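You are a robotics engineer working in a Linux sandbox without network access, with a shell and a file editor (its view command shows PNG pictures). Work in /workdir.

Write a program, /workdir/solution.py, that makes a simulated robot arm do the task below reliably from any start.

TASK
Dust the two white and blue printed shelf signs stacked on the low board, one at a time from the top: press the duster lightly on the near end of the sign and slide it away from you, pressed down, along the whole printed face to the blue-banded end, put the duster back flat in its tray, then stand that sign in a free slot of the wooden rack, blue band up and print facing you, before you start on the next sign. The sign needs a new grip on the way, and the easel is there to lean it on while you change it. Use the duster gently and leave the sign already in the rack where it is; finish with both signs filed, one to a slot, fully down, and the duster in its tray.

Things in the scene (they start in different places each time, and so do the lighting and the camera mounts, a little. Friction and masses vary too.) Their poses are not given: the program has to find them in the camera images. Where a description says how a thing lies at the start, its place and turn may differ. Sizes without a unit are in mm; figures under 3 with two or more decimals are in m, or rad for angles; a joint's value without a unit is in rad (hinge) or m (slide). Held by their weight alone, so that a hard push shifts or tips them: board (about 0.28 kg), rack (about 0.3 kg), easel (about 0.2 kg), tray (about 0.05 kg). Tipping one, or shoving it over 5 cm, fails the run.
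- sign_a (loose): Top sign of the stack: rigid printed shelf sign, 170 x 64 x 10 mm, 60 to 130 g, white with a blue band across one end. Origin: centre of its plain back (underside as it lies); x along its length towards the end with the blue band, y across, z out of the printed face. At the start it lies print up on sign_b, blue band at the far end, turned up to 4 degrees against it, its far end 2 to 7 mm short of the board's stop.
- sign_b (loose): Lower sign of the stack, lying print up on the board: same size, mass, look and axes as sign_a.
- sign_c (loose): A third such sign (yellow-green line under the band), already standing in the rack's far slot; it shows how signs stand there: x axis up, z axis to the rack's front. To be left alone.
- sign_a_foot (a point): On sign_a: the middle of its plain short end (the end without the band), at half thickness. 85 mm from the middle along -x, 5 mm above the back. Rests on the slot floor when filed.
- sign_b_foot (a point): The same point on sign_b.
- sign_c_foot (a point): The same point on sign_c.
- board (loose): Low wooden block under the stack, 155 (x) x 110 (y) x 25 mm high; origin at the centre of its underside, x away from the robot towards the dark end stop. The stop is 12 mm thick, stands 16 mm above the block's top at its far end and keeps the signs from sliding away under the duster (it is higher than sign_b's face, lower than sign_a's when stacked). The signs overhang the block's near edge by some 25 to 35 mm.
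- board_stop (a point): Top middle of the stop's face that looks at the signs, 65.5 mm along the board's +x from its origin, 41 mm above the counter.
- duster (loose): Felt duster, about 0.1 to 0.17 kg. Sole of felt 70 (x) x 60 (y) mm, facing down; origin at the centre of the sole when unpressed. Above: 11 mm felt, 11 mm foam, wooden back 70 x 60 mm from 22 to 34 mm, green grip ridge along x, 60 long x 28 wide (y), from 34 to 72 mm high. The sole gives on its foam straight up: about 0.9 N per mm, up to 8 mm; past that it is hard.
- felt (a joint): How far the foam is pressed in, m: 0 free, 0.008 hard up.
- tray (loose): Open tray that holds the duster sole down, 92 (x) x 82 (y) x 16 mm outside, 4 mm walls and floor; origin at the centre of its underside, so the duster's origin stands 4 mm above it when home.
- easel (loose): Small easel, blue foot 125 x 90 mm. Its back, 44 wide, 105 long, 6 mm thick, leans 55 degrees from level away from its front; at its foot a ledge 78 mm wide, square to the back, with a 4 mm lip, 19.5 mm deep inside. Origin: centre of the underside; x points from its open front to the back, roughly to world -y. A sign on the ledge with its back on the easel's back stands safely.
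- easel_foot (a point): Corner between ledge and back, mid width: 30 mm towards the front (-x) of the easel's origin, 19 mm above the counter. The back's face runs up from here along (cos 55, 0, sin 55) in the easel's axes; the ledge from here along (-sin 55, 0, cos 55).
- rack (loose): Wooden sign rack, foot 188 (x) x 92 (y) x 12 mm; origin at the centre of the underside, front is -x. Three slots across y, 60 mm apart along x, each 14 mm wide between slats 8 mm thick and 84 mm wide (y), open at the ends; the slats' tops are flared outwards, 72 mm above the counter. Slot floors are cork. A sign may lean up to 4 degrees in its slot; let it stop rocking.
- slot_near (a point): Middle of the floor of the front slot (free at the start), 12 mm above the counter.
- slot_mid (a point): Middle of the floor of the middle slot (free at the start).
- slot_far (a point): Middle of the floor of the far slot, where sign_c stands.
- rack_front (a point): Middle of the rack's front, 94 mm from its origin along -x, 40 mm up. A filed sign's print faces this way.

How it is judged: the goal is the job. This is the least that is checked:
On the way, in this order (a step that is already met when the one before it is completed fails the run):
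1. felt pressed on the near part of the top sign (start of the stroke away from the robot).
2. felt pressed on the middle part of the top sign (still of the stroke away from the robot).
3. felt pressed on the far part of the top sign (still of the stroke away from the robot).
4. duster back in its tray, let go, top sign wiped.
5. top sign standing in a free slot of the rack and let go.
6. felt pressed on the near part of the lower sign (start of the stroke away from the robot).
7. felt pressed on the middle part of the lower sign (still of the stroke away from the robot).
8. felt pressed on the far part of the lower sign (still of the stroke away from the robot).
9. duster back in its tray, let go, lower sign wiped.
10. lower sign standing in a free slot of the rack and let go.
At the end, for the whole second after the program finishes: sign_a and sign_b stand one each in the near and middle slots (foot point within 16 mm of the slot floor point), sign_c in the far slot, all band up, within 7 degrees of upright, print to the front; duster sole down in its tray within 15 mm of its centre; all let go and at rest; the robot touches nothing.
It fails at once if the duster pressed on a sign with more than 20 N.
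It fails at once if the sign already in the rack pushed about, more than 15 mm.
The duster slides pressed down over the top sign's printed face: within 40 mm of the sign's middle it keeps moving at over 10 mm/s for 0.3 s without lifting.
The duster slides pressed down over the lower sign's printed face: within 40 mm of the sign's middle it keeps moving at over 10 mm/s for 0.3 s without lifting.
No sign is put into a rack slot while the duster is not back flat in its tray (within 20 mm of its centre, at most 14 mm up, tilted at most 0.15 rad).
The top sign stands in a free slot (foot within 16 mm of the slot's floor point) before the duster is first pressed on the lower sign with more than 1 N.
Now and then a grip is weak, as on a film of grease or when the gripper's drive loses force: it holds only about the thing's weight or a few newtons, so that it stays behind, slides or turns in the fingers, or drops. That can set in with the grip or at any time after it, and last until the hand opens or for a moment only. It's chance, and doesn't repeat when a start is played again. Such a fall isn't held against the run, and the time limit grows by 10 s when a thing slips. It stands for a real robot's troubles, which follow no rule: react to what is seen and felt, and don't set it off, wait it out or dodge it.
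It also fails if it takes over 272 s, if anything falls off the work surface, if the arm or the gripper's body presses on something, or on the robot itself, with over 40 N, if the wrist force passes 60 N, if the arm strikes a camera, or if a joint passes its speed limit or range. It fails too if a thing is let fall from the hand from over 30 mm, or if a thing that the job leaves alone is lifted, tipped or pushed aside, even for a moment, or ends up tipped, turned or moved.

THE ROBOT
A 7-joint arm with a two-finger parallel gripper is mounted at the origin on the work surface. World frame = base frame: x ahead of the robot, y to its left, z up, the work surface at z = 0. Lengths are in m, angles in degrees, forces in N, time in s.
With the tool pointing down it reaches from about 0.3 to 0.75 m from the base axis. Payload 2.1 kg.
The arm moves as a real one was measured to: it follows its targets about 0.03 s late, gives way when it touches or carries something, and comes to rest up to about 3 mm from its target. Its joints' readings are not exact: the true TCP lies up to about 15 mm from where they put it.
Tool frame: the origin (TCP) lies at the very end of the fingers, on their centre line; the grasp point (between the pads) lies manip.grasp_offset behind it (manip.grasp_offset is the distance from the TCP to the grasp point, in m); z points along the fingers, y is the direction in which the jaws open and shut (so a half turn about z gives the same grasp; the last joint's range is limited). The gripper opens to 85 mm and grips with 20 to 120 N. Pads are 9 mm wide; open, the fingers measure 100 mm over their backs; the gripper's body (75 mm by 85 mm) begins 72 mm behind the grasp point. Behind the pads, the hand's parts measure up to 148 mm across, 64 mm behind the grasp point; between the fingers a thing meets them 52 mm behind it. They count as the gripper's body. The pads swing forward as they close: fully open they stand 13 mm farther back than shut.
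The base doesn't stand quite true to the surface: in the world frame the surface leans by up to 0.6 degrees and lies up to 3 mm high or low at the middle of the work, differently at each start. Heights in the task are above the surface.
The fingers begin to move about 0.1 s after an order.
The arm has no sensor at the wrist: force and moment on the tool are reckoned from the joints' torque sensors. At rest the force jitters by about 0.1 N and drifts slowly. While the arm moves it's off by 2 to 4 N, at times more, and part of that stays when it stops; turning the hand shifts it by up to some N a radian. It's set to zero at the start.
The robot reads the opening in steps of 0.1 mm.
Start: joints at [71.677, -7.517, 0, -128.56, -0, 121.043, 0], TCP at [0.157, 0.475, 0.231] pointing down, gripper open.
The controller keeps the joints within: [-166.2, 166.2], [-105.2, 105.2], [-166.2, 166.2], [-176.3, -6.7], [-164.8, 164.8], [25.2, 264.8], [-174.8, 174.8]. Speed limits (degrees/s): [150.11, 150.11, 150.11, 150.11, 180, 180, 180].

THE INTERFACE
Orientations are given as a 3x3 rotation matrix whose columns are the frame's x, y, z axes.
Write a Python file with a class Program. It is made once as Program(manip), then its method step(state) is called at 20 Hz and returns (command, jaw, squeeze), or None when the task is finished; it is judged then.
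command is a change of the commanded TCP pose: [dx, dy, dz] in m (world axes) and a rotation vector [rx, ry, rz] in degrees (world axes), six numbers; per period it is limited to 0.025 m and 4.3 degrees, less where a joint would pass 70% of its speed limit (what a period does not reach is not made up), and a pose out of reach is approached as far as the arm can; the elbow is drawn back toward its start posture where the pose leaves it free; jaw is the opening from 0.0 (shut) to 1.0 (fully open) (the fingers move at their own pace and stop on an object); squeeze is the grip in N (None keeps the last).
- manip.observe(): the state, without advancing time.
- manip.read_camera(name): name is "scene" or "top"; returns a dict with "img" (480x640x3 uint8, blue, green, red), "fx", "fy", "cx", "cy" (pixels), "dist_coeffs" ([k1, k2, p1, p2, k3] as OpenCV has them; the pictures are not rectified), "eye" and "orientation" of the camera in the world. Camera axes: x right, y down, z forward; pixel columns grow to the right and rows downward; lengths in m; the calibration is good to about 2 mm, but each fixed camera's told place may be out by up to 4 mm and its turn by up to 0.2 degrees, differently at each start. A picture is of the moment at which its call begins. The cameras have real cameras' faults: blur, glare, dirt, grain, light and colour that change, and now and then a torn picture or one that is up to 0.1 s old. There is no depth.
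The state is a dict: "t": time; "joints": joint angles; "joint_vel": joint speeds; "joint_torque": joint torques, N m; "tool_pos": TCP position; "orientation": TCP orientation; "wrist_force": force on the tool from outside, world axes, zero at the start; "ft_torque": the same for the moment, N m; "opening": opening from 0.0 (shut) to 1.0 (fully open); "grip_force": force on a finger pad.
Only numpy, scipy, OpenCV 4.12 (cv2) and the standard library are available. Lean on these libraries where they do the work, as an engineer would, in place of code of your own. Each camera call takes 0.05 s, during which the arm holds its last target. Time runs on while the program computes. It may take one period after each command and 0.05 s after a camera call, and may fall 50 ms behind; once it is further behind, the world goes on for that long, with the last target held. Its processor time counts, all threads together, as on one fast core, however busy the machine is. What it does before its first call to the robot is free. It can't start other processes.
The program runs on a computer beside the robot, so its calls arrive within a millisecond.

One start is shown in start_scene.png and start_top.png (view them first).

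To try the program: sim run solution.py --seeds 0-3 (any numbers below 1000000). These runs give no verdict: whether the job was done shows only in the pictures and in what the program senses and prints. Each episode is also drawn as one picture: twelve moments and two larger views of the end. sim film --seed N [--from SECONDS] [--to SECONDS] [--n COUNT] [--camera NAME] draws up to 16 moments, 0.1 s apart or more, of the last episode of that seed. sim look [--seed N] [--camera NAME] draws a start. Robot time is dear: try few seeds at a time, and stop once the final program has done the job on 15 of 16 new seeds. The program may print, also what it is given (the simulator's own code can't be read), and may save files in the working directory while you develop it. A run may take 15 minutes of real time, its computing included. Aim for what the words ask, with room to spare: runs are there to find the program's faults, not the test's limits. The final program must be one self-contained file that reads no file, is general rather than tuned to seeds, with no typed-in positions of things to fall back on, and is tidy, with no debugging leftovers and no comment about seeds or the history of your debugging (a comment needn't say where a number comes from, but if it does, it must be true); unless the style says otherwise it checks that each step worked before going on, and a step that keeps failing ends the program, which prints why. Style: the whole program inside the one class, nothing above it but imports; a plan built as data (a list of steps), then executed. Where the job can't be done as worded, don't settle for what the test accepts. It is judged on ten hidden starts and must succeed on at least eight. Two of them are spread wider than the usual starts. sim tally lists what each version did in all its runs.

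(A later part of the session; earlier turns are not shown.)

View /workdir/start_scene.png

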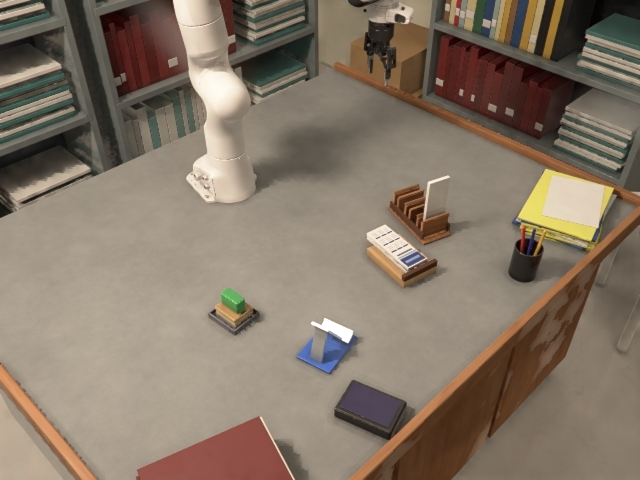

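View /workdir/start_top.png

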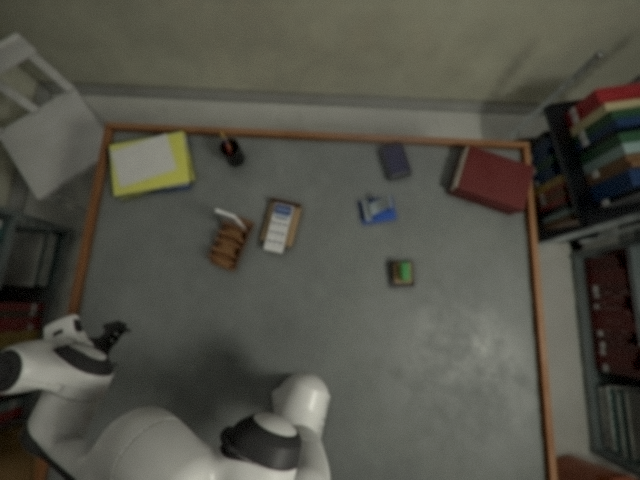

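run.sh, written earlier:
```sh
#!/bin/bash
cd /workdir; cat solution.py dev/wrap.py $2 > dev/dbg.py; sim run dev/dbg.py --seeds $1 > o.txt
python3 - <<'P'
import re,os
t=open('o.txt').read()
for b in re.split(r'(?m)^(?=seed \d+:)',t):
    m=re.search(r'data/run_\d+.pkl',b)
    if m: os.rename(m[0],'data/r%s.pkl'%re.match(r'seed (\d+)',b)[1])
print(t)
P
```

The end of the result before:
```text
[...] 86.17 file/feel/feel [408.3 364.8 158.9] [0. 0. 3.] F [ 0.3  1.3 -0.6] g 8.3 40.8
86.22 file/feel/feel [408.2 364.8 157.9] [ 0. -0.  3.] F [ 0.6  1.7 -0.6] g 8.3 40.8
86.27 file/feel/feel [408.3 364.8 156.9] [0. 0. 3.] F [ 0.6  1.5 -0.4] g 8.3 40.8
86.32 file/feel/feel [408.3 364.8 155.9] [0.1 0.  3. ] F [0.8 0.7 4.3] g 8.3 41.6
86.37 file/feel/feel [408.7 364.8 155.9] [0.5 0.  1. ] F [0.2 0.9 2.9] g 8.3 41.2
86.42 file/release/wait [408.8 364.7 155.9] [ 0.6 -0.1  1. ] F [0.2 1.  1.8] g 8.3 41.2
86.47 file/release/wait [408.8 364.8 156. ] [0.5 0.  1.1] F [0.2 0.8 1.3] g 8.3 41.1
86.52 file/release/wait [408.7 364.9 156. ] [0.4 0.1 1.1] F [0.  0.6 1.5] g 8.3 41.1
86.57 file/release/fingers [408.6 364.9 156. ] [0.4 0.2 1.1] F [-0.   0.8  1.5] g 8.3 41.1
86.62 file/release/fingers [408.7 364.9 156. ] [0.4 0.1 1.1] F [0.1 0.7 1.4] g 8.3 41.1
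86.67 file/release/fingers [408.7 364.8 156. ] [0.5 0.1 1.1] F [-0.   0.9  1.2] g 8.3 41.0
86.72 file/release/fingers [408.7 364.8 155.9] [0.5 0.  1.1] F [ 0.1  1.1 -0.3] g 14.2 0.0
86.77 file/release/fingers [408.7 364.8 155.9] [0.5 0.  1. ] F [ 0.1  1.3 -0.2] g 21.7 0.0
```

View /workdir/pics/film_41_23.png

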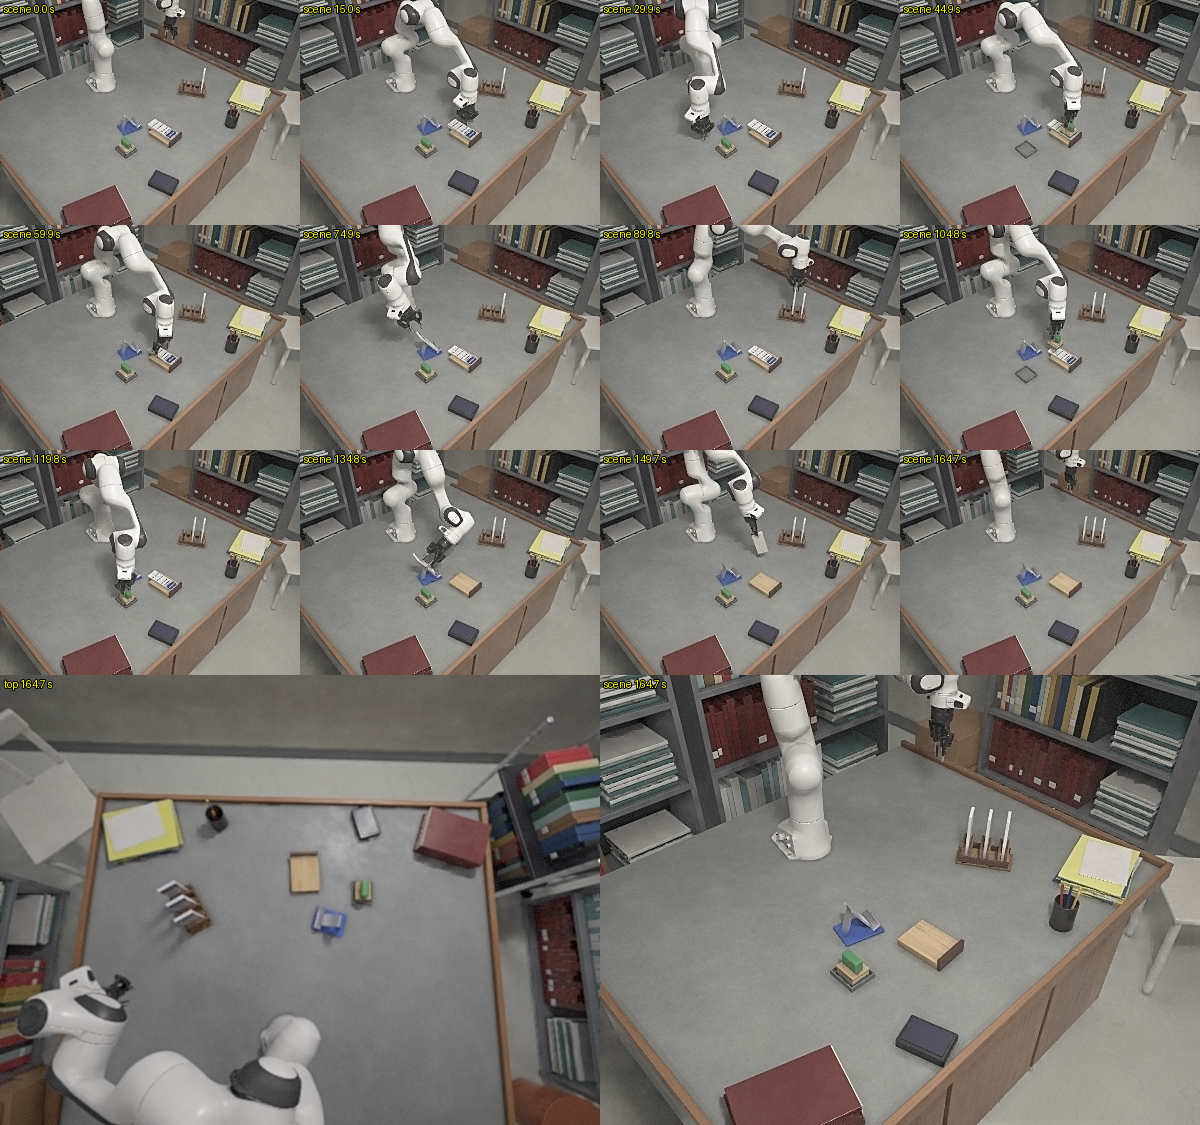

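```bash
cd /workdir; sed -i "s/  P=Program(None);log/  P=Program(None);P.COLOURS['pad']=(100,100,100);log/" dev/a3.py; python3 dev/a3.py; sed -n 1,480p solution.py
```

```text
0 true [0.59 0.63 0.68 0.7 ] 0.79 false [0.28 0.32 0.36] 
3 true [0.63 0.69 0.72 0.73] 0.78 false [0.23 0.26 0.27] [0.12 0.12 0.11]
4 true [0.71 0.75 0.77 0.81] 0.83 false [0.24 0.28 0.3 ] [0.12 0.12 0.12]
5 true [0.53 0.57 0.62 0.62] 0.75 false [0.27 0.27 0.27] 
7 true [0.56 0.59 0.59 0.6 ] 0.75 false [0.24 0.26 0.27] [0.12 0.13 0.11]
8 true [0.64 0.73 0.73 0.74] 0.81 false [0.33 0.33 0.42] [0.16 0.12 0.11]
9 true [0.74 0.76 0.79 0.79] 0.81 false [0.27 0.28 0.3 ] 
10 true [0.73 0.73 0.78 0.79] 0.83 false [0.24 0.24 0.32] [0.15 0.13 0.12]
13 true [0.7  0.72 0.73 0.76] 0.84 false [0.29 0.33 0.36] 
20 true [0.58 0.61 0.75 0.75] 0.80 false [0.26 0.31 0.31] [0.11 0.12 0.11]
21 true [0.67 0.71 0.73 0.73] 0.77 false [0.31 0.32 0.33] [0.12 0.12 0.11]
22 true [0.6  0.65 0.69 0.69] 0.73 false [0.33 0.35 0.35] [0.12 0.13 0.11]
23 true [0.59 0.59 0.62 0.62] 0.69 false [0.24 0.25 0.31] [0.12 0.14 0.12]
from collections import Counter
from itertools import product
from types import SimpleNamespace

import cv2
import numpy as np
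from scipy.ndimage import gaussian_filter1d
from scipy.spatial.transform import Rotation


class Program:
    """Dusts two stacked shelf signs and files them in the rack, changing the grip on the easel.

    Things and the hand are found by fitting box models to the pictures. Sightings of the hand and
    fingertip touches calibrate the arm against the scene camera and the counter, so all poses
    (4x4, m) are in one frame whose z = 0 is the counter. Actions are generators that yield one
    arm command a period and raise RuntimeError when a check fails.
    """

    PERIOD = 0.05
    TRIES = 4
    STROKE = 0.085
    SQUEEZE = 35
    PRESS = 0.0038  # foam travel at which pressing stops
    FOAM = 900  # N/m
    SLOTS = (0.0, -0.06)  # along the rack's x, in the order they are filled
    LINKS = ((0, 0, 0.333), (-90, 0, 0), (90, 0, 0.316), (90, 0.0825, 0),
             (-90, -0.0825, 0.384), (90, 0, 0), (90, 0.088, 0))  # twist, length, offset
    TOOL_LENGTH = 0.29843
    JOINT_SPEEDS = np.radians([150] * 4 + [180] * 3)
    # Prior spread of the calibration: 7 joint zeros, base shift, base turn, scale.
    ARM_SPREAD = np.array([0.006] * 7 + [0.005] * 3 + [0.006] * 3 + [0.004])
    BLUR = {"scene": 0.55, "top": 1.3}  # pixels
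    OPPONENT = np.float32([[0.2, 0.2, 0.2], [0, -0.7, 0.7], [-0.8, 0.4, 0.4]])  # to light, red, yellow
    COLOURS = {"white": (235, 235, 235), "band": (150, 75, 50), "pale": (225, 180, 135),
               "ink": (150, 125, 115), "pine": (95, 145, 190), "teak": (50, 80, 130),
               "dark": (40, 45, 65), "blue": (160, 70, 35), "metal": (145, 145, 145),
               "green": (75, 160, 60), "foam": (90, 135, 150), "black": (45, 45, 45),
               "grey": (100, 100, 100), "counter": (140, 140, 140), "unknown": (140, 140, 140)}
    FLAT = (6, 6, 0, 0, 0, 4)  # slack of a thing that lies flat: mm and degrees along its own axes

    def __init__(self, manip):
        cv2.setNumThreads(1)
        self.manip = manip
        self.links = [self.pose(roll=twist) @ self.pose((a, 0, d)) for twist, a, d in self.LINKS]
        self.models = self.build_models()
        self.things = {}
        self.held = None
        self.in_hand = None
        self.held_gap = None
        self.lost = set()  # things to be searched for
        self.found = set()  # things a search has placed and the hand has not touched since
        self.dusted = set()
        self.facing = np.eye(4)  # turns the sign at hand over if it was picked up print down
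        self.tare = np.zeros(3)
        self.calibration = np.zeros(len(self.ARM_SPREAD))
        self.sightings = []
        self.forces = []
        self.top_shift = np.zeros(2)
        self.first_views = self.first_places = None
        self.jaw = 1.0
        self.state = self.aim = self.sent = self.home = None
        self.runner = self.execute(self.build_plan())

    def step(self, state):
        self.state = state
        self.forces = self.forces[-2:] + [state["wrist_force"]]
        command = next(self.runner, None)
        return None if command is None else (command, self.jaw, self.SQUEEZE)

    # ---------------------------------------------------------------- plan

    def build_plan(self):
        """The list of steps. A step runs if it is needed; if it fails, its stage starts again."""
        def entry(stage, title, action, *args, needed=lambda: True):
            return SimpleNamespace(stage=stage, title=title, action=action, args=args, needed=needed)

        def steps_for(sign):
            dusting, filing = f"dusting {sign}", f"filing {sign}"
            return [
                entry(dusting, "find the duster", self.find, "duster", needed=lambda: "duster" in self.lost),
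                entry(dusting, "pick the toppled duster up", self.take_duster,
                      needed=lambda: not self.held and not self.is_upright("duster")),
                entry(dusting, "set the duster down for a new grip", self.return_duster, needed=lambda: self.held),
                entry(dusting, "find the sign", self.find, sign, needed=lambda: sign in self.lost),
                entry(dusting, "measure the sign", self.measure_lying, sign, needed=lambda: sign not in self.dusted),
                entry(dusting, "take the duster", self.take_duster,
                      needed=lambda: sign not in self.dusted or not self.is_in_tray()),
                entry(dusting, "wipe the sign", self.dust, sign, needed=lambda: sign not in self.dusted),
                entry(dusting, "put the duster back", self.return_duster, needed=lambda: self.held),
                entry(filing, "find the sign", self.find, sign, needed=lambda: sign in self.lost),
                entry(filing, "pick the sign up", self.take_flat, sign, needed=lambda: self.is_lying(sign)),
                entry(filing, "lean the sign on the easel", self.lean, sign, needed=lambda: self.held),
                entry(filing, "take the sign by its top", self.take_top, sign, needed=lambda: not self.is_filed(sign)),
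                entry(filing, "stand the sign in the rack", self.file, sign, needed=lambda: self.held)]

        return [entry("survey", "find the things", self.survey),
                *[entry(f"calibration at the {name}", "touch down", self.calibrate_at, name)
                  for name in ("rack", "board", "easel", "tray")],
                *steps_for("sign_a"),
                *steps_for("sign_b"),
                entry("finish", "check the result", self.check_result)]

    def execute(self, plan):
        self.aim = self.sent = self.home = self.tool()
        failures = Counter()
        index = 0
        must_back_off = False
        while index < len(plan):
            step = plan[index]
            try:
                if must_back_off:
                    yield from self.back_off()
                    must_back_off = False
                if step.needed():
                    print(f"{self.state['t']:5.1f} s  {step.stage}: {step.title}")
                    yield from step.action(*step.args)
                index += 1
            except RuntimeError as fault:
                failures[index] += 1
                if failures[index] == self.TRIES:
                    print(f"Giving up: '{step.title}' failed {self.TRIES} times, lastly because {fault}.")
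                    return
                print(f"{self.state['t']:5.1f} s  Trouble: {fault}.")
                index = [other.stage for other in plan].index(step.stage)
                must_back_off = True
        print("Both signs are dusted and filed.")

    # ---------------------------------------------------------------- steps

    def survey(self):
        """Find every thing: colour patches suggest places, the models decide and refine."""
        self.jaw = 0.0
        yield from self.wait(0.05)
        views = [self.picture("scene", 5), self.picture("top", 5)]
        masks = self.colour_masks(views[1])
        origin = np.eye(4)
        groups = [({"easel": origin}, "blue", 0.01, -90),
                  ({"tray": origin, "duster": self.pose((0, 0, 0.0027))}, "green", 0.07, 0),
                  ({"rack": origin, "sign_c": self.in_slot(origin, 0.06)}, "wood", 0.05, 0),
                  ({"board": origin, "sign_b": self.pose((-0.024, 0, 0.025)),
                    "sign_a": self.pose((-0.024, 0, 0.035))}, "wood", 0.03, 0)]
        shifts = []
        for members, cue, height, facing in groups:
            model = [(colour, at @ place, half) for name, at in members.items()
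                     for colour, place, half in self.models[name]]
            guesses = [self.pose((*spot, 0), facing + turn) for spot in self.patches(views[1], masks[cue], height)[:6]
                       for turn in range(-60, 61, 15)]
            match, found = self.search(views, model, guesses, 0.05)
            self.require(match > 0.4, f"the {next(iter(members))} is not in sight")
            _, found = self.search(views, model, [found @ self.pose(yaw=turn) for turn in range(-12, 13, 3)], 0.012)
            self.things.update({name: found @ at for name, at in members.items()})
            shifts.append(self.fit(views, {name: (0, 6, 2, 2, 3, 0) if name == "sign_c" else self.FLAT
                                           for name in members}))
        self.top_shift = np.mean(shifts, 0)
        views[1].centre += self.top_shift
        self.first_views, self.first_places = views, dict(self.things)

    def calibrate_at(self, name):
        """Show the shut hand to the camera and touch down with it, on the stack or beside the thing."""
        spot = (self.things["sign_a"] @ self.pose((0, 0, 0.01)))[:3, 3] if name == "board" else self.free_spot(name)
        towards = self.first_views[0].eye - spot
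        down = self.pose(spot, np.degrees(np.arctan2(towards[1], towards[0])), roll=180)
        doubt = 0.012 if self.sightings else 0.025
        self.jaw = 0.0
        yield from self.travel(self.raised(down, doubt + 0.006))
        yield from self.look(doubt=0.035)
        self.require((yield from self.feel(self.raised(self.aim, -2 * doubt - 0.012), 0.015)), "no surface was felt")
        self.add_sighting(lambda tool: tool[2, 3:], spot[2:], 0.0003)
        yield from self.move(self.raised(self.aim, 0.03))

    def measure_lying(self, sign):
        self.require(self.things[sign][2, 2] > 0.99, "the sign does not lie flat with its print up")
        yield from self.wait(0.1)
        self.track(self.picture("scene"), sign)

    def take_duster(self):
        """Grip the ridge from above; a toppled duster is taken aslant, between the ridge's faces that stand upright."""
        duster = self.things["duster"]
        by_ends = abs(duster[2, 1]) > 0.7
        width = 0.06 if by_ends else 0.028
        self.jaw = min((width + 0.032) / self.STROKE, 1.0)
        grips = [self.pose((0, 0, 0.054), yaw + 90 * by_ends, slant, 180) @ self.pose((0, 0, 0.008 if slant else 0.016))
                 for slant in ([0] if self.is_upright("duster") else [50, -50, 60, -60]) for yaw in (0, 180)]
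        grip = self.best_grip("duster", grips)
        yield from self.travel(self.things["duster"] @ grip @ self.pose((0, 0, -0.06)))
        self.track((yield from self.look()), "duster")
        yield from self.move(self.things["duster"] @ grip, speed=0.08)
        yield from self.grasp("duster", width)
        yield from self.lift((0, 0, 0.05))

    def dust(self, sign):
        """One pressed stroke from the plain end to the banded end."""
        def sole_at(x, height):
            return self.holding_at(self.things[sign] @ self.pose((x, 0, 0.01 + height)))

        self.turn_duster_for(self.raised(self.things[sign], 0.01))
        clears_stop = self.things[sign][2, 3] > 0.033
        start, end = -0.053, 0.054 if clears_stop else 0.05
        yield from self.travel(sole_at(start, 0.045))
        self.require(self.check_load((yield from self.look())) < 0.007, "the duster has shifted in the fingers")
        yield from self.move(sole_at(start, 0.014), speed=0.08)
        yield from self.press(sole_at(start, 0))
        yield from self.slide(self.pose(self.things[sign][:3, 0] * (end - start)) @ self.aim, 0.04)
        yield from self.wait(0.2)
        pressed = self.force()[2]
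        yield from self.slide(self.raised(self.aim, 0.014), 0.02)
        self.require(pressed - self.force()[2] > 2, "the duster did not stay pressed down")
        yield from self.move(self.raised(self.aim, 0.035), speed=0.1)
        self.require(self.check_load((yield from self.look())) < 0.007, "the duster slid during the stroke")
        self.dusted.add(sign)

    def return_duster(self):
        def sole_at(height):
            return self.holding_at(self.things["tray"] @ self.pose((0, 0, 0.004 + height)))

        self.turn_duster_for(self.things["tray"])
        yield from self.travel(sole_at(0.055))
        view = yield from self.look()
        self.check_load(view)
        self.fit([view], {"tray": (3, 3, 0, 0, 0, 2)})
        yield from self.move(sole_at(0.025), speed=0.08)
        yield from self.feel(sole_at(-0.002), 0.025)
        self.require(self.things["duster"][2, 3] < 0.025, "the duster met something above its tray")
        yield from self.release()
        self.things["duster"] = sole_at(-0.0013) @ self.in_hand
        self.track((yield from self.look()), "duster")
        self.expect("duster", self.is_in_tray(), "is not in its tray")

    def take_flat(self, sign):
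        """Grip the lying sign across its width, the fingertips clear of what it lies on."""
        upness = self.things[sign][2, 2]
        self.facing = self.turned_over(upness < 0)
        tips = (0.0026 if abs(upness) > 0.995 else 0.0) - self.finger_lag(0.064)
        self.jaw = 1.0
        grip = self.best_grip(sign, [self.facing @ self.pose((x, 0, tips), yaw, roll=180)
                                     for x in (0, 0.015, -0.015, 0.03, -0.03) for yaw in (0, 180)])
        yield from self.travel(self.things[sign] @ grip @ self.pose((0, 0, -0.05)))
        self.track((yield from self.look()), sign)
        yield from self.move(self.things[sign] @ grip @ self.pose((0, 0, -0.01)), speed=0.1)
        yield from self.slide(self.things[sign] @ grip, 0.02)
        yield from self.grasp(sign, 0.064)
        yield from self.lift((0, 0, 0.035))

    def lean(self, sign):
        """Slide the sign down just in front of the easel's back until it stands on the ledge."""
        def sign_at(up, out):
            return self.holding_at(self.on_easel() @ self.pose((up, 0, out)) @ self.facing)

        yield from self.travel(sign_at(0.04, 0.03))
        self.check_load((yield from self.look()))
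        yield from self.move(sign_at(0.03, 0.0045), speed=0.06)
        yield from self.settle()
        yield from self.feel(sign_at(-0.002, 0.003), 0.02)
        self.require(self.distance(self.tool(), sign_at(0, 0.003)) < 0.027, "the sign caught above the ledge")
        yield from self.release()
        self.things[sign] = self.on_easel() @ self.facing

    def take_top(self, sign):
        """Pinch the banded end, the hand swung towards the robot as far as the reach demands."""
        self.jaw = 0.04 / self.STROKE
        swings = range(0, 71, 10) if self.is_on_easel(sign) else (0, 30, -30, 50, -50, 65, -65)
        grips = [self.facing @ self.pose((0.065, 0, 0.005), -swing) @ self.pose((-0.012, 0, 0), pitch=-90)
                 @ self.pose(yaw=twist) for swing in swings for twist in (90, -90)]
        grip = self.best_grip(sign, grips, [self.in_slot(self.things["rack"], self.free_slots(sign)[0])])
        yield from self.travel(self.things[sign] @ grip @ self.pose((0, 0, -0.055)))
        view = yield from self.look()
        if self.is_on_easel(sign):
            seat = np.linalg.inv(self.things["easel"]) @ self.things[sign]
            self.fit([view], {"easel": self.FLAT})
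            self.things[sign] = self.things["easel"] @ seat
        self.fit([view], {sign: (1, 2, 2, 0, 1.5, 0)})
        self.confirm(view, sign)
        yield from self.move(self.things[sign] @ grip, speed=0.07)
        yield from self.grasp(sign, 0.01)
        yield from self.lift((self.things[sign] @ self.facing)[:3, :3] @ (0.035, 0, 0.003))

    def file(self, sign):
        """Lower the sign into a free slot; if it catches on a slat, look again and try a little to the side."""
        def foot_at(height, aside=0.0):
            return self.holding_at(self.raised(self.in_slot(self.things["rack"], slot + aside), height))

        slot = self.free_slots(sign)[0]
        yield from self.travel(foot_at(0.095))
        for aside in (0, -0.003, 0.003):
            view = yield from self.look()
            self.fit([view], {"rack": (1, 1, 0, 0, 0, 0.5)})
            self.require(self.check_load(view) < 0.015, "the sign has shifted in the fingers")
            yield from self.move(foot_at(0.082, aside), speed=0.08)
            yield from self.settle()
            if not (yield from self.feel(foot_at(0.012, aside), 0.025, force=7)):
                yield from self.feel(foot_at(-0.008, aside), 0.02)
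            if self.tool()[2, 3] - foot_at(0)[2, 3] < 0.018:
                break
            yield from self.move(foot_at(0.09, aside), speed=0.08)
        else:
            raise RuntimeError("the sign does not go into its slot")
        yield from self.release()
        self.things[sign] = self.in_slot(self.things["rack"], slot)
        view = yield from self.look()
        self.choose([view], sign, self.slot_guesses(slot))
        self.confirm(view, sign)
        self.expect(sign, self.is_filed(sign), "does not stand in its slot")

    def check_result(self):
        yield from self.travel(self.home)
        yield from self.wait(0.5)
        views = [self.picture("scene"), self.picture("top")]
        for name in ("sign_a", "sign_b", "sign_c", "duster"):
            self.require(self.agreement(views, self.bodies(), name) > 0.4, f"the {name} is not seen in its place")

    # ---------------------------------------------------------------- recovery

    def back_off(self):
        """After a failed check: ease the empty fingers open and get clear."""
        if not self.held:
            self.jaw = min(self.state["opening"] + 0.2, 1.0)
        away = (0, 0, 1) if self.held else -self.aim[:3, 2]
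        for aim in self.steady(self.pose(np.multiply(away, 0.04)) @ self.aim, 0.06):
            yield from self.send(aim)
        yield from self.wait(0.2)

    def find(self, name):
        """Take the arm out of the pictures and search for a thing round where it was last known."""
        last = self.things.pop(name)
        try:
            yield from self.move(self.raised(self.aim, max(self.home[2, 3] - self.aim[2, 3], 0)))
            yield from self.travel(self.home)
            yield from self.wait(0.3)
        finally:
            self.things[name] = last
        views = [self.picture("scene", 5), self.picture("top", 5)]
        self.relocate(views, name)
        self.lost.remove(name)
        self.found.add(name)

    def relocate(self, views, name):
        """Try the thing in every way it may have come to rest, and keep the one that the views bear out."""
        last = self.things.pop(name)
        stand = "tray" if name == "duster" else "easel"
        was = self.things[stand]
        if self.choose(views, stand, self.nearby(views, stand)) < 0.6:
            self.things[stand] = was
        self.things[name] = last
        guesses = self.fallen_guesses(views, name)
        if name != "duster":
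            guesses += [(self.on_easel() @ self.pose((0, y, 0)) @ self.facing, (3, 6, 4, 1, 3, 3), 0)
                        for y in (-0.012, 0, 0.012)]
            guesses += [guess for slot in self.free_slots(name) for guess in self.slot_guesses(slot)]
        schedule = (2, 2, 1.5, 1.5, 1, 1, 0, 0)
        if self.choose(views, name, guesses, schedule, self.is_credible) < 0.5:
            self.things[name] = last
            raise RuntimeError(f"the {name} is nowhere to be seen")
        pose = self.things[name]
        tipped = [(pose @ self.pose(roll=roll), (6, 6, 6, 8, 8, 8), 0.03) for roll in (-8, 0, 8)]
        self.choose(views, name, [(pose, (0,) * 6, 0)] + tipped, schedule)
        pose = self.things[name]
        from_foot = pose[:2, 3] - (last[:2, 3] - 0.085 * last[:2, 0])
        if pose[2, 2] < -0.8 and pose[:2, 0] @ from_foot < 0:
            self.things[name] = pose @ self.pose(yaw=180)  # the band is hidden; a sign topples away from its foot

    def fallen_guesses(self, views, name):
        """Guesses for a fallen thing, round where it was last and where its colour has newly appeared."""
        top = views[1]
        if name == "duster":
            mask = self.colour_masks(top)["green"]
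            attitudes = [self.pose((0, 0, -0.0013)), self.pose((0, 0.035, 0.041), roll=113),
                         self.pose((-0.035, 0, 0.039), pitch=97)]
            levels = (0, 0.004, 0.025, 0.035, 0.045)
        else:
            light = self.blurred(top.image, 1)[..., 0]
            mask = (light > 0.75) & (light > 1.25 * self.blurred(self.first_views[1].image, 1)[..., 0])
            attitudes = [np.eye(4), self.turned_over(True), self.pose((0, 0, 0.032), roll=90),
                         self.pose((0, 0, 0.032), roll=-90)]
            levels = (0, 0.025, 0.035)
        centres = self.patches(top, mask, 0.03)[:2]
        if all(np.linalg.norm(self.things[name][:2, 3] - centre) > 0.04 for centre in centres):
            centres.append(self.things[name][:2, 3])
        matches = [(*self.search(views, self.models[name],
                                 [self.pose((*centre, height), yaw) @ attitude for yaw in range(0, 360, 15)], 0.06), height)
                   for centre, attitude, height in product(centres, attitudes, (0, 0.035))]
        guesses = []
        for _, pose, height in sorted(matches, key=lambda match: -match[0])[:10]:
            sight = pose[:3, 3] - views[0].eye
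            guesses += [(self.pose(sight * (level - height) / sight[2]) @ pose, self.level_slack(pose), 0)
                        for level in levels if abs(level - height) < 0.015]
            guesses.append((pose, (10, 10, 10, 15, 15, 15), 0.02))
        return guesses

    def is_credible(self, bodies, name, score):
        """A find lies on top of the other things, and its place did not look as much like it at the start."""
        model, pose = bodies[name]
        corners = self.corners(model[:1], pose)[0]
        spine = np.linspace(corners[:4].mean(0), corners[4:].mean(0), 10)
        buried = pose[2, 0] < 0.7 and np.mean(self.skyline(spine, 0, name) > spine[:, 2] + 0.003) > 0.25
        return not buried and (self.distance(pose, self.first_places[name]) < 0.03
                               or self.agreement(self.first_views, bodies, name) < score - 0.1)

    # ---------------------------------------------------------------- places

    @staticmethod
    def require(condition, fault):
        if not condition:
            raise RuntimeError(fault)

    def expect(self, name, condition, fault):
        """A check whose failure means that the thing has to be searched for."""
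        if not condition:
            self.lost.add(name)
            raise RuntimeError(f"the {name} {fault}")

    @staticmethod
    def pose(xyz=(0, 0, 0), yaw=0.0, pitch=0.0, roll=0.0):
        """Pose from a position and z-y-x angles in degrees."""
        out = np.eye(4)
        if yaw or pitch or roll:
            out[:3, :3] = Rotation.from_euler("ZYX", [yaw, pitch, roll], degrees=True).as_matrix()
        out[:3, 3] = xyz
        return out

    @staticmethod
    def nudge(shift, turn):
        """Pose from a position and a rotation vector in rad."""
        out = np.eye(4)
        out[:3, :3] = cv2.Rodrigues(np.array(turn, float))[0]
        out[:3, 3] = shift
        return out

    @staticmethod
    def difference(goal, start):
        """Shift and rotation vector (rad) from one pose to another, in world axes."""
        return np.r_[goal[:3, 3] - start[:3, 3], Rotation.from_matrix(goal[:3, :3] @ start[:3, :3].T).as_rotvec()]

    @staticmethod
    def distance(first, second):
        return np.linalg.norm(first[:3, 3] - second[:3, 3])

    def turned_over(self, over):
        return self.pose((0, 0, 0.01), roll=180) if over else np.eye(4)

    def raised(self, pose, height):
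        return self.pose((0, 0, height)) @ pose

    def in_slot(self, rack, slot):
        return rack @ self.pose((slot + 0.005, 0, 0.097), pitch=-90)

    def on_easel(self):
        return self.things["easel"] @ self.pose((-0.03, 0, 0.019), pitch=-55) @ self.pose((0.085, 0, 0))

    def is_in_tray(self):
        duster = self.things["duster"]
        return self.distance(duster, self.things["tray"]) < 0.011 and duster[2, 3] < 0.007 and duster[2, 2] > 0.995

    def is_upright(self, name):
        return self.things[name][2, 2] > 0.7

    def is_lying(self, sign):
        return not self.held and not self.is_on_easel(sign) and abs(self.things[sign][2, 2]) > 0.6

    def is_on_easel(self, sign):
        seat = self.on_easel() @ self.facing
        return self.distance(self.things[sign], seat) < 0.025 and self.things[sign][:3, 0] @ seat[:3, 0] > 0.97

    def is_filed(self, sign, slots=SLOTS):
        foot = self.things[sign] @ self.pose((-0.085, 0, 0.005))
        return foot[2, 0] > 0.99 and any(
            self.distance(foot, self.things["rack"] @ self.pose((slot, 0, 0.012))) < 0.014 for slot in slots)

    def free_slots(self, sign):
        other = "sign_b" if sign == "sign_a" else "sign_a"
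        return [slot for slot in self.SLOTS if not self.is_filed(other, [slot])]

    def best_grip(self, name, grips, destinations=()):
        """The first of the grips with the least trouble, where the thing is now and where it is to go."""
        least, best = np.inf, None
        for grip in grips:
            trouble = sum(self.trouble(pose @ grip, name) for pose in (self.things[name], *destinations))
            if trouble < least:
                least, best = trouble, grip
            if not trouble:
```

```bash
cd /workdir && grep -n "score > 0.6" solution.py; awk 'length>120{print FILENAME": "FNR": "length}' solution.py; cat dev/run.sh; cat solution.py | sed -n 1,420p
```

```bash
cd /workdir && sed -n 420,800p solution.py
```

```bash
cd /workdir && sed -n '800,$p' solution.py; cat dev/wrap.py; cat dev/inj.py
```

```text
1133:        if score > 0.6:
solution.py: 380: 124
solution.py: 513: 121
solution.py: 572: 122
solution.py: 1099: 124
solution.py: 1105: 122
#!/bin/bash
cd /workdir; cat solution.py dev/wrap.py $2 > dev/dbg.py; sim run dev/dbg.py --seeds $1 > o.txt
python3 - <<'P'
import re,os
t=open('o.txt').read()
for b in re.split(r'(?m)^(?=seed \d+:)',t):
    m=re.search(r'data/run_\d+.pkl',b)
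    if m: os.rename(m[0],'data/r%s.pkl'%re.match(r'seed (\d+)',b)[1])
print(t)
P
from collections import Counter
from itertools import product
from types import SimpleNamespace

import cv2
import numpy as np
from scipy.ndimage import gaussian_filter1d
from scipy.spatial.transform import Rotation


class Program:
    """Dusts two stacked shelf signs and files them in the rack, changing the grip on the easel.

    Things and the hand are found by fitting box models to the pictures. Sightings of the hand and
    fingertip touches calibrate the arm against the scene camera and the counter, so all poses
    (4x4, m) are in one frame whose z = 0 is the counter. Actions are generators that yield one
    arm command a period and raise RuntimeError when a check fails.
    """

    PERIOD = 0.05
    TRIES = 4
    STROKE = 0.085
    SQUEEZE = 35
    PRESS = 0.0038  # foam travel at which pressing stops
    FOAM = 900  # N/m
    SLOTS = (0.0, -0.06)  # along the rack's x, in the order they are filled
    LINKS = ((0, 0, 0.333), (-90, 0, 0), (90, 0, 0.316), (90, 0.0825, 0),
             (-90, -0.0825, 0.384), (90, 0, 0), (90, 0.088, 0))  # twist, length, offset
    TOOL_LENGTH = 0.29843
    JOINT_SPEEDS = np.radians([150] * 4 + [180] * 3)
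    # Prior spread of the calibration: 7 joint zeros, base shift, base turn, scale.
    ARM_SPREAD = np.array([0.006] * 7 + [0.005] * 3 + [0.006] * 3 + [0.004])
    BLUR = {"scene": 0.55, "top": 1.3}  # pixels
    OPPONENT = np.float32([[0.2, 0.2, 0.2], [0, -0.7, 0.7], [-0.8, 0.4, 0.4]])  # to light, red, yellow
    COLOURS = {"white": (235, 235, 235), "band": (150, 75, 50), "pale": (225, 180, 135),
               "ink": (150, 125, 115), "pine": (95, 145, 190), "teak": (50, 80, 130),
               "dark": (40, 45, 65), "blue": (160, 70, 35), "metal": (145, 145, 145),
               "green": (75, 160, 60), "foam": (90, 135, 150), "black": (45, 45, 45),
               "grey": (100, 100, 100), "counter": (140, 140, 140), "unknown": (140, 140, 140)}
    FLAT = (6, 6, 0, 0, 0, 4)  # slack of a thing that lies flat: mm and degrees along its own axes

    def __init__(self, manip):
        cv2.setNumThreads(1)
        self.manip = manip
        self.links = [self.pose(roll=twist) @ self.pose((a, 0, d)) for twist, a, d in self.LINKS]
        self.models = self.build_models()
        self.things = {}
        self.held = None
        self.in_hand = None
        self.held_gap = None
        self.lost = set()  # things to be searched for
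        self.found = set()  # things a search has placed and the hand has not touched since
        self.dusted = set()
        self.facing = np.eye(4)  # turns the sign at hand over if it was picked up print down
        self.tare = np.zeros(3)
        self.calibration = np.zeros(len(self.ARM_SPREAD))
        self.sightings = []
        self.forces = []
        self.top_shift = np.zeros(2)
        self.first_views = self.first_places = None
        self.jaw = 1.0
        self.state = self.aim = self.sent = self.home = None
        self.runner = self.execute(self.build_plan())

    def step(self, state):
        self.state = state
        self.forces = self.forces[-2:] + [state["wrist_force"]]
        command = next(self.runner, None)
        return None if command is None else (command, self.jaw, self.SQUEEZE)

    # ---------------------------------------------------------------- plan

    def build_plan(self):
        """The list of steps. A step runs if it is needed; if it fails, its stage starts again."""
        def entry(stage, title, action, *args, needed=lambda: True):
            return SimpleNamespace(stage=stage, title=title, action=action, args=args, needed=needed)

        def steps_for(sign):
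            dusting, filing = f"dusting {sign}", f"filing {sign}"
            return [
                entry(dusting, "find the duster", self.find, "duster", needed=lambda: "duster" in self.lost),
                entry(dusting, "pick the toppled duster up", self.take_duster,
                      needed=lambda: not self.held and not self.is_upright("duster")),
                entry(dusting, "set the duster down for a new grip", self.return_duster, needed=lambda: self.held),
                entry(dusting, "find the sign", self.find, sign, needed=lambda: sign in self.lost),
                entry(dusting, "measure the sign", self.measure_lying, sign, needed=lambda: sign not in self.dusted),
                entry(dusting, "take the duster", self.take_duster,
                      needed=lambda: sign not in self.dusted or not self.is_in_tray()),
                entry(dusting, "wipe the sign", self.dust, sign, needed=lambda: sign not in self.dusted),
                entry(dusting, "put the duster back", self.return_duster, needed=lambda: self.held),
                entry(filing, "find the sign", self.find, sign, needed=lambda: sign in self.lost),
                entry(filing, "pick the sign up", self.take_flat, sign, needed=lambda: self.is_lying(sign)),
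                entry(filing, "lean the sign on the easel", self.lean, sign, needed=lambda: self.held),
                entry(filing, "take the sign by its top", self.take_top, sign, needed=lambda: not self.is_filed(sign)),
                entry(filing, "stand the sign in the rack", self.file, sign, needed=lambda: self.held)]

        return [entry("survey", "find the things", self.survey),
                *[entry(f"calibration at the {name}", "touch down", self.calibrate_at, name)
                  for name in ("rack", "board", "easel", "tray")],
                *steps_for("sign_a"),
                *steps_for("sign_b"),
                entry("finish", "check the result", self.check_result)]

    def execute(self, plan):
        self.aim = self.sent = self.home = self.tool()
        failures = Counter()
        index = 0
        must_back_off = False
        while index < len(plan):
            step = plan[index]
            try:
                if must_back_off:
                    yield from self.back_off()
                    must_back_off = False
                if step.needed():
                    print(f"{self.state['t']:5.1f} s  {step.stage}: {step.title}")
                    yield from step.action(*step.args)
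                index += 1
            except RuntimeError as fault:
                failures[index] += 1
                if failures[index] == self.TRIES:
                    print(f"Giving up: '{step.title}' failed {self.TRIES} times, lastly because {fault}.")
                    return
                print(f"{self.state['t']:5.1f} s  Trouble: {fault}.")
                index = [other.stage for other in plan].index(step.stage)
                must_back_off = True
        print("Both signs are dusted and filed.")

    # ---------------------------------------------------------------- steps

    def survey(self):
        """Find every thing: colour patches suggest places, the models decide and refine."""
        self.jaw = 0.0
        yield from self.wait(0.05)
        views = [self.picture("scene", 5), self.picture("top", 5)]
        masks = self.colour_masks(views[1])
        origin = np.eye(4)
        groups = [({"easel": origin}, "blue", 0.01, -90),
                  ({"tray": origin, "duster": self.pose((0, 0, 0.0027))}, "green", 0.07, 0),
                  ({"rack": origin, "sign_c": self.in_slot(origin, 0.06)}, "wood", 0.05, 0),
                  ({"board": origin, "sign_b": self.pose((-0.024, 0, 0.025)),
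                    "sign_a": self.pose((-0.024, 0, 0.035))}, "wood", 0.03, 0)]
        shifts = []
        for members, cue, height, facing in groups:
            model = [(colour, at @ place, half) for name, at in members.items()
                     for colour, place, half in self.models[name]]
            guesses = [self.pose((*spot, 0), facing + turn) for spot in self.patches(views[1], masks[cue], height)[:6]
                       for turn in range(-60, 61, 15)]
            match, found = self.search(views, model, guesses, 0.05)
            self.require(match > 0.4, f"the {next(iter(members))} is not in sight")
            _, found = self.search(views, model, [found @ self.pose(yaw=turn) for turn in range(-12, 13, 3)], 0.012)
            self.things.update({name: found @ at for name, at in members.items()})
            shifts.append(self.fit(views, {name: (0, 6, 2, 2, 3, 0) if name == "sign_c" else self.FLAT
                                           for name in members}))
        self.top_shift = np.mean(shifts, 0)
        views[1].centre += self.top_shift
        self.first_views, self.first_places = views, dict(self.things)

    def calibrate_at(self, name):
        """Show the shut hand to the camera and touch down with it, on the stack or beside the thing."""
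        spot = (self.things["sign_a"] @ self.pose((0, 0, 0.01)))[:3, 3] if name == "board" else self.free_spot(name)
        towards = self.first_views[0].eye - spot
        down = self.pose(spot, np.degrees(np.arctan2(towards[1], towards[0])), roll=180)
        doubt = 0.012 if self.sightings else 0.025
        self.jaw = 0.0
        yield from self.travel(self.raised(down, doubt + 0.006))
        yield from self.look(doubt=0.035)
        self.require((yield from self.feel(self.raised(self.aim, -2 * doubt - 0.012), 0.015)), "no surface was felt")
        self.add_sighting(lambda tool: tool[2, 3:], spot[2:], 0.0003)
        yield from self.move(self.raised(self.aim, 0.03))

    def measure_lying(self, sign):
        self.require(self.things[sign][2, 2] > 0.99, "the sign does not lie flat with its print up")
        yield from self.wait(0.1)
        self.track(self.picture("scene"), sign)

    def take_duster(self):
        """Grip the ridge from above; a toppled duster is taken aslant, between the ridge's faces that stand upright."""
        duster = self.things["duster"]
        by_ends = abs(duster[2, 1]) > 0.7
        width = 0.06 if by_ends else 0.028
        self.jaw = min((width + 0.032) / self.STROKE, 1.0)
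        grips = [self.pose((0, 0, 0.054), yaw + 90 * by_ends, slant, 180) @ self.pose((0, 0, 0.008 if slant else 0.016))
                 for slant in ([0] if self.is_upright("duster") else [50, -50, 60, -60]) for yaw in (0, 180)]
        grip = self.best_grip("duster", grips)
        yield from self.travel(self.things["duster"] @ grip @ self.pose((0, 0, -0.06)))
        self.track((yield from self.look()), "duster")
        yield from self.move(self.things["duster"] @ grip, speed=0.08)
        yield from self.grasp("duster", width)
        yield from self.lift((0, 0, 0.05))

    def dust(self, sign):
        """One pressed stroke from the plain end to the banded end."""
        def sole_at(x, height):
            return self.holding_at(self.things[sign] @ self.pose((x, 0, 0.01 + height)))

        self.turn_duster_for(self.raised(self.things[sign], 0.01))
        clears_stop = self.things[sign][2, 3] > 0.033
        start, end = -0.053, 0.054 if clears_stop else 0.05
        yield from self.travel(sole_at(start, 0.045))
        self.require(self.check_load((yield from self.look())) < 0.007, "the duster has shifted in the fingers")
        yield from self.move(sole_at(start, 0.014), speed=0.08)
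        yield from self.press(sole_at(start, 0))
        yield from self.slide(self.pose(self.things[sign][:3, 0] * (end - start)) @ self.aim, 0.04)
        yield from self.wait(0.2)
        pressed = self.force()[2]
        yield from self.slide(self.raised(self.aim, 0.014), 0.02)
        self.require(pressed - self.force()[2] > 2, "the duster did not stay pressed down")
        yield from self.move(self.raised(self.aim, 0.035), speed=0.1)
        self.require(self.check_load((yield from self.look())) < 0.007, "the duster slid during the stroke")
        self.dusted.add(sign)

    def return_duster(self):
        def sole_at(height):
            return self.holding_at(self.things["tray"] @ self.pose((0, 0, 0.004 + height)))

        self.turn_duster_for(self.things["tray"])
        yield from self.travel(sole_at(0.055))
        view = yield from self.look()
        self.check_load(view)
        self.fit([view], {"tray": (3, 3, 0, 0, 0, 2)})
        yield from self.move(sole_at(0.025), speed=0.08)
        yield from self.feel(sole_at(-0.002), 0.025)
        self.require(self.things["duster"][2, 3] < 0.025, "the duster met something above its tray")
        yield from self.release()
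        self.things["duster"] = sole_at(-0.0013) @ self.in_hand
        self.track((yield from self.look()), "duster")
        self.expect("duster", self.is_in_tray(), "is not in its tray")

    def take_flat(self, sign):
        """Grip the lying sign across its width, the fingertips clear of what it lies on."""
        upness = self.things[sign][2, 2]
        self.facing = self.turned_over(upness < 0)
        tips = (0.0026 if abs(upness) > 0.995 else 0.0) - self.finger_lag(0.064)
        self.jaw = 1.0
        grip = self.best_grip(sign, [self.facing @ self.pose((x, 0, tips), yaw, roll=180)
                                     for x in (0, 0.015, -0.015, 0.03, -0.03) for yaw in (0, 180)])
        yield from self.travel(self.things[sign] @ grip @ self.pose((0, 0, -0.05)))
        self.track((yield from self.look()), sign)
        yield from self.move(self.things[sign] @ grip @ self.pose((0, 0, -0.01)), speed=0.1)
        yield from self.slide(self.things[sign] @ grip, 0.02)
        yield from self.grasp(sign, 0.064)
        yield from self.lift((0, 0, 0.035))

    def lean(self, sign):
        """Slide the sign down just in front of the easel's back until it stands on the ledge."""
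        def sign_at(up, out):
            return self.holding_at(self.on_easel() @ self.pose((up, 0, out)) @ self.facing)

        yield from self.travel(sign_at(0.04, 0.03))
        self.check_load((yield from self.look()))
        yield from self.move(sign_at(0.03, 0.0045), speed=0.06)
        yield from self.settle()
        yield from self.feel(sign_at(-0.002, 0.003), 0.02)
        self.require(self.distance(self.tool(), sign_at(0, 0.003)) < 0.027, "the sign caught above the ledge")
        yield from self.release()
        self.things[sign] = self.on_easel() @ self.facing

    def take_top(self, sign):
        """Pinch the banded end, the hand swung towards the robot as far as the reach demands."""
        self.jaw = 0.04 / self.STROKE
        swings = range(0, 71, 10) if self.is_on_easel(sign) else (0, 30, -30, 50, -50, 65, -65)
        grips = [self.facing @ self.pose((0.065, 0, 0.005), -swing) @ self.pose((-0.012, 0, 0), pitch=-90)
                 @ self.pose(yaw=twist) for swing in swings for twist in (90, -90)]
        grip = self.best_grip(sign, grips, [self.in_slot(self.things["rack"], self.free_slots(sign)[0])])
        yield from self.travel(self.things[sign] @ grip @ self.pose((0, 0, -0.055)))
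        view = yield from self.look()
        if self.is_on_easel(sign):
            seat = np.linalg.inv(self.things["easel"]) @ self.things[sign]
            self.fit([view], {"easel": self.FLAT})
            self.things[sign] = self.things["easel"] @ seat
        self.fit([view], {sign: (1, 2, 2, 0, 1.5, 0)})
        self.confirm(view, sign)
        yield from self.move(self.things[sign] @ grip, speed=0.07)
        yield from self.grasp(sign, 0.01)
        yield from self.lift((self.things[sign] @ self.facing)[:3, :3] @ (0.035, 0, 0.003))

    def file(self, sign):
        """Lower the sign into a free slot; if it catches on a slat, look again and try a little to the side."""
        def foot_at(height, aside=0.0):
            return self.holding_at(self.raised(self.in_slot(self.things["rack"], slot + aside), height))

        slot = self.free_slots(sign)[0]
        yield from self.travel(foot_at(0.095))
        for aside in (0, -0.003, 0.003):
            view = yield from self.look()
            self.fit([view], {"rack": (1, 1, 0, 0, 0, 0.5)})
            self.require(self.check_load(view) < 0.015, "the sign has shifted in the fingers")
            yield from self.move(foot_at(0.082, aside), speed=0.08)
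            yield from self.settle()
            if not (yield from self.feel(foot_at(0.012, aside), 0.025, force=7)):
                yield from self.feel(foot_at(-0.008, aside), 0.02)
            if self.tool()[2, 3] - foot_at(0)[2, 3] < 0.018:
                break
            yield from self.move(foot_at(0.09, aside), speed=0.08)
        else:
            raise RuntimeError("the sign does not go into its slot")
        yield from self.release()
        self.things[sign] = self.in_slot(self.things["rack"], slot)
        view = yield from self.look()
        self.choose([view], sign, self.slot_guesses(slot))
        self.confirm(view, sign)
        self.expect(sign, self.is_filed(sign), "does not stand in its slot")

    def check_result(self):
        yield from self.travel(self.home)
        yield from self.wait(0.5)
        views = [self.picture("scene"), self.picture("top")]
        for name in ("sign_a", "sign_b", "sign_c", "duster"):
            self.require(self.agreement(views, self.bodies(), name) > 0.4, f"the {name} is not seen in its place")

    # ---------------------------------------------------------------- recovery

    def back_off(self):
        """After a failed check: ease the empty fingers open and get clear."""
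        if not self.held:
            self.jaw = min(self.state["opening"] + 0.2, 1.0)
        away = (0, 0, 1) if self.held else -self.aim[:3, 2]
        for aim in self.steady(self.pose(np.multiply(away, 0.04)) @ self.aim, 0.06):
            yield from self.send(aim)
        yield from self.wait(0.2)

    def find(self, name):
        """Take the arm out of the pictures and search for a thing round where it was last known."""
        last = self.things.pop(name)
        try:
            yield from self.move(self.raised(self.aim, max(self.home[2, 3] - self.aim[2, 3], 0)))
            yield from self.travel(self.home)
            yield from self.wait(0.3)
        finally:
            self.things[name] = last
        views = [self.picture("scene", 5), self.picture("top", 5)]
        self.relocate(views, name)
        self.lost.remove(name)
        self.found.add(name)

    def relocate(self, views, name):
        """Try the thing in every way it may have come to rest, and keep the one that the views bear out."""
        last = self.things.pop(name)
        stand = "tray" if name == "duster" else "easel"
        was = self.things[stand]
        if self.choose(views, stand, self.nearby(views, stand)) < 0.6:
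            self.things[stand] = was
        self.things[name] = last
        guesses = self.fallen_guesses(views, name)
        if name != "duster":
            guesses += [(self.on_easel() @ self.pose((0, y, 0)) @ self.facing, (3, 6, 4, 1, 3, 3), 0)
                        for y in (-0.012, 0, 0.012)]
            guesses += [guess for slot in self.free_slots(name) for guess in self.slot_guesses(slot)]
        schedule = (2, 2, 1.5, 1.5, 1, 1, 0, 0)
        if self.choose(views, name, guesses, schedule, self.is_credible) < 0.5:
            self.things[name] = last
            raise RuntimeError(f"the {name} is nowhere to be seen")
        pose = self.things[name]
        tipped = [(pose @ self.pose(roll=roll), (6, 6, 6, 8, 8, 8), 0.03) for roll in (-8, 0, 8)]
        self.choose(views, name, [(pose, (0,) * 6, 0)] + tipped, schedule)
        pose = self.things[name]
        from_foot = pose[:2, 3] - (last[:2, 3] - 0.085 * last[:2, 0])
        if pose[2, 2] < -0.8 and pose[:2, 0] @ from_foot < 0:
            self.things[name] = pose @ self.pose(yaw=180)  # the band is hidden; a sign topples away from its foot

    def fallen_guesses(self, views, name):
        """Guesses for a fallen thing, round where it was last and where its colour has newly appeared."""
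        top = views[1]
        if name == "duster":
            mask = self.colour_masks(top)["green"]
            attitudes = [self.pose((0, 0, -0.0013)), self.pose((0, 0.035, 0.041), roll=113),
                         self.pose((-0.035, 0, 0.039), pitch=97)]
            levels = (0, 0.004, 0.025, 0.035, 0.045)
        else:
            light = self.blurred(top.image, 1)[..., 0]
            mask = (light > 0.75) & (light > 1.25 * self.blurred(self.first_views[1].image, 1)[..., 0])
            attitudes = [np.eye(4), self.turned_over(True), self.pose((0, 0, 0.032), roll=90),
                         self.pose((0, 0, 0.032), roll=-90)]
            levels = (0, 0.025, 0.035)
        centres = self.patches(top, mask, 0.03)[:2]
        if all(np.linalg.norm(self.things[name][:2, 3] - centre) > 0.04 for centre in centres):
            centres.append(self.things[name][:2, 3])
        matches = [(*self.search(views, self.models[name],
                                 [self.pose((*centre, height), yaw) @ attitude for yaw in range(0, 360, 15)], 0.06), height)
                   for centre, attitude, height in product(centres, attitudes, (0, 0.035))]
        guesses = []
        for _, pose, height in sorted(matches, key=lambda match: -match[0])[:10]:
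            sight = pose[:3, 3] - views[0].eye
            guesses += [(self.pose(sight * (level - height) / sight[2]) @ pose, self.level_slack(pose), 0)
                        for level in levels if abs(level - height) < 0.015]
            guesses.append((pose, (10, 10, 10, 15, 15, 15), 0.02))
        return guesses

    def is_credible(self, bodies, name, score):
        """A find lies on top of the other things, and its place did not look as much like it at the start."""
        model, pose = bodies[name]
        corners = self.corners(model[:1], pose)[0]
        spine = np.linspace(corners[:4].mean(0), corners[4:].mean(0), 10)
        buried = pose[2, 0] < 0.7 and np.mean(self.skyline(spine, 0, name) > spine[:, 2] + 0.003) > 0.25
        return not buried and (self.distance(pose, self.first_places[name]) < 0.03
                               or self.agreement(self.first_views, bodies, name) < score - 0.1)

    # ---------------------------------------------------------------- places

    @staticmethod
    def require(condition, fault):
        if not condition:
            raise RuntimeError(fault)

    def expect(self, name, condition, fault):
        """A check whose failure means that the thing has to be searched for."""
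        if not condition:
            self.lost.add(name)
            raise RuntimeError(f"the {name} {fault}")

    @staticmethod
    def pose(xyz=(0, 0, 0), yaw=0.0, pitch=0.0, roll=0.0):
        """Pose from a position and z-y-x angles in degrees."""
        out = np.eye(4)
        if yaw or pitch or roll:
            out[:3, :3] = Rotation.from_euler("ZYX", [yaw, pitch, roll], degrees=True).as_matrix()
        out[:3, 3] = xyz
        return out
```

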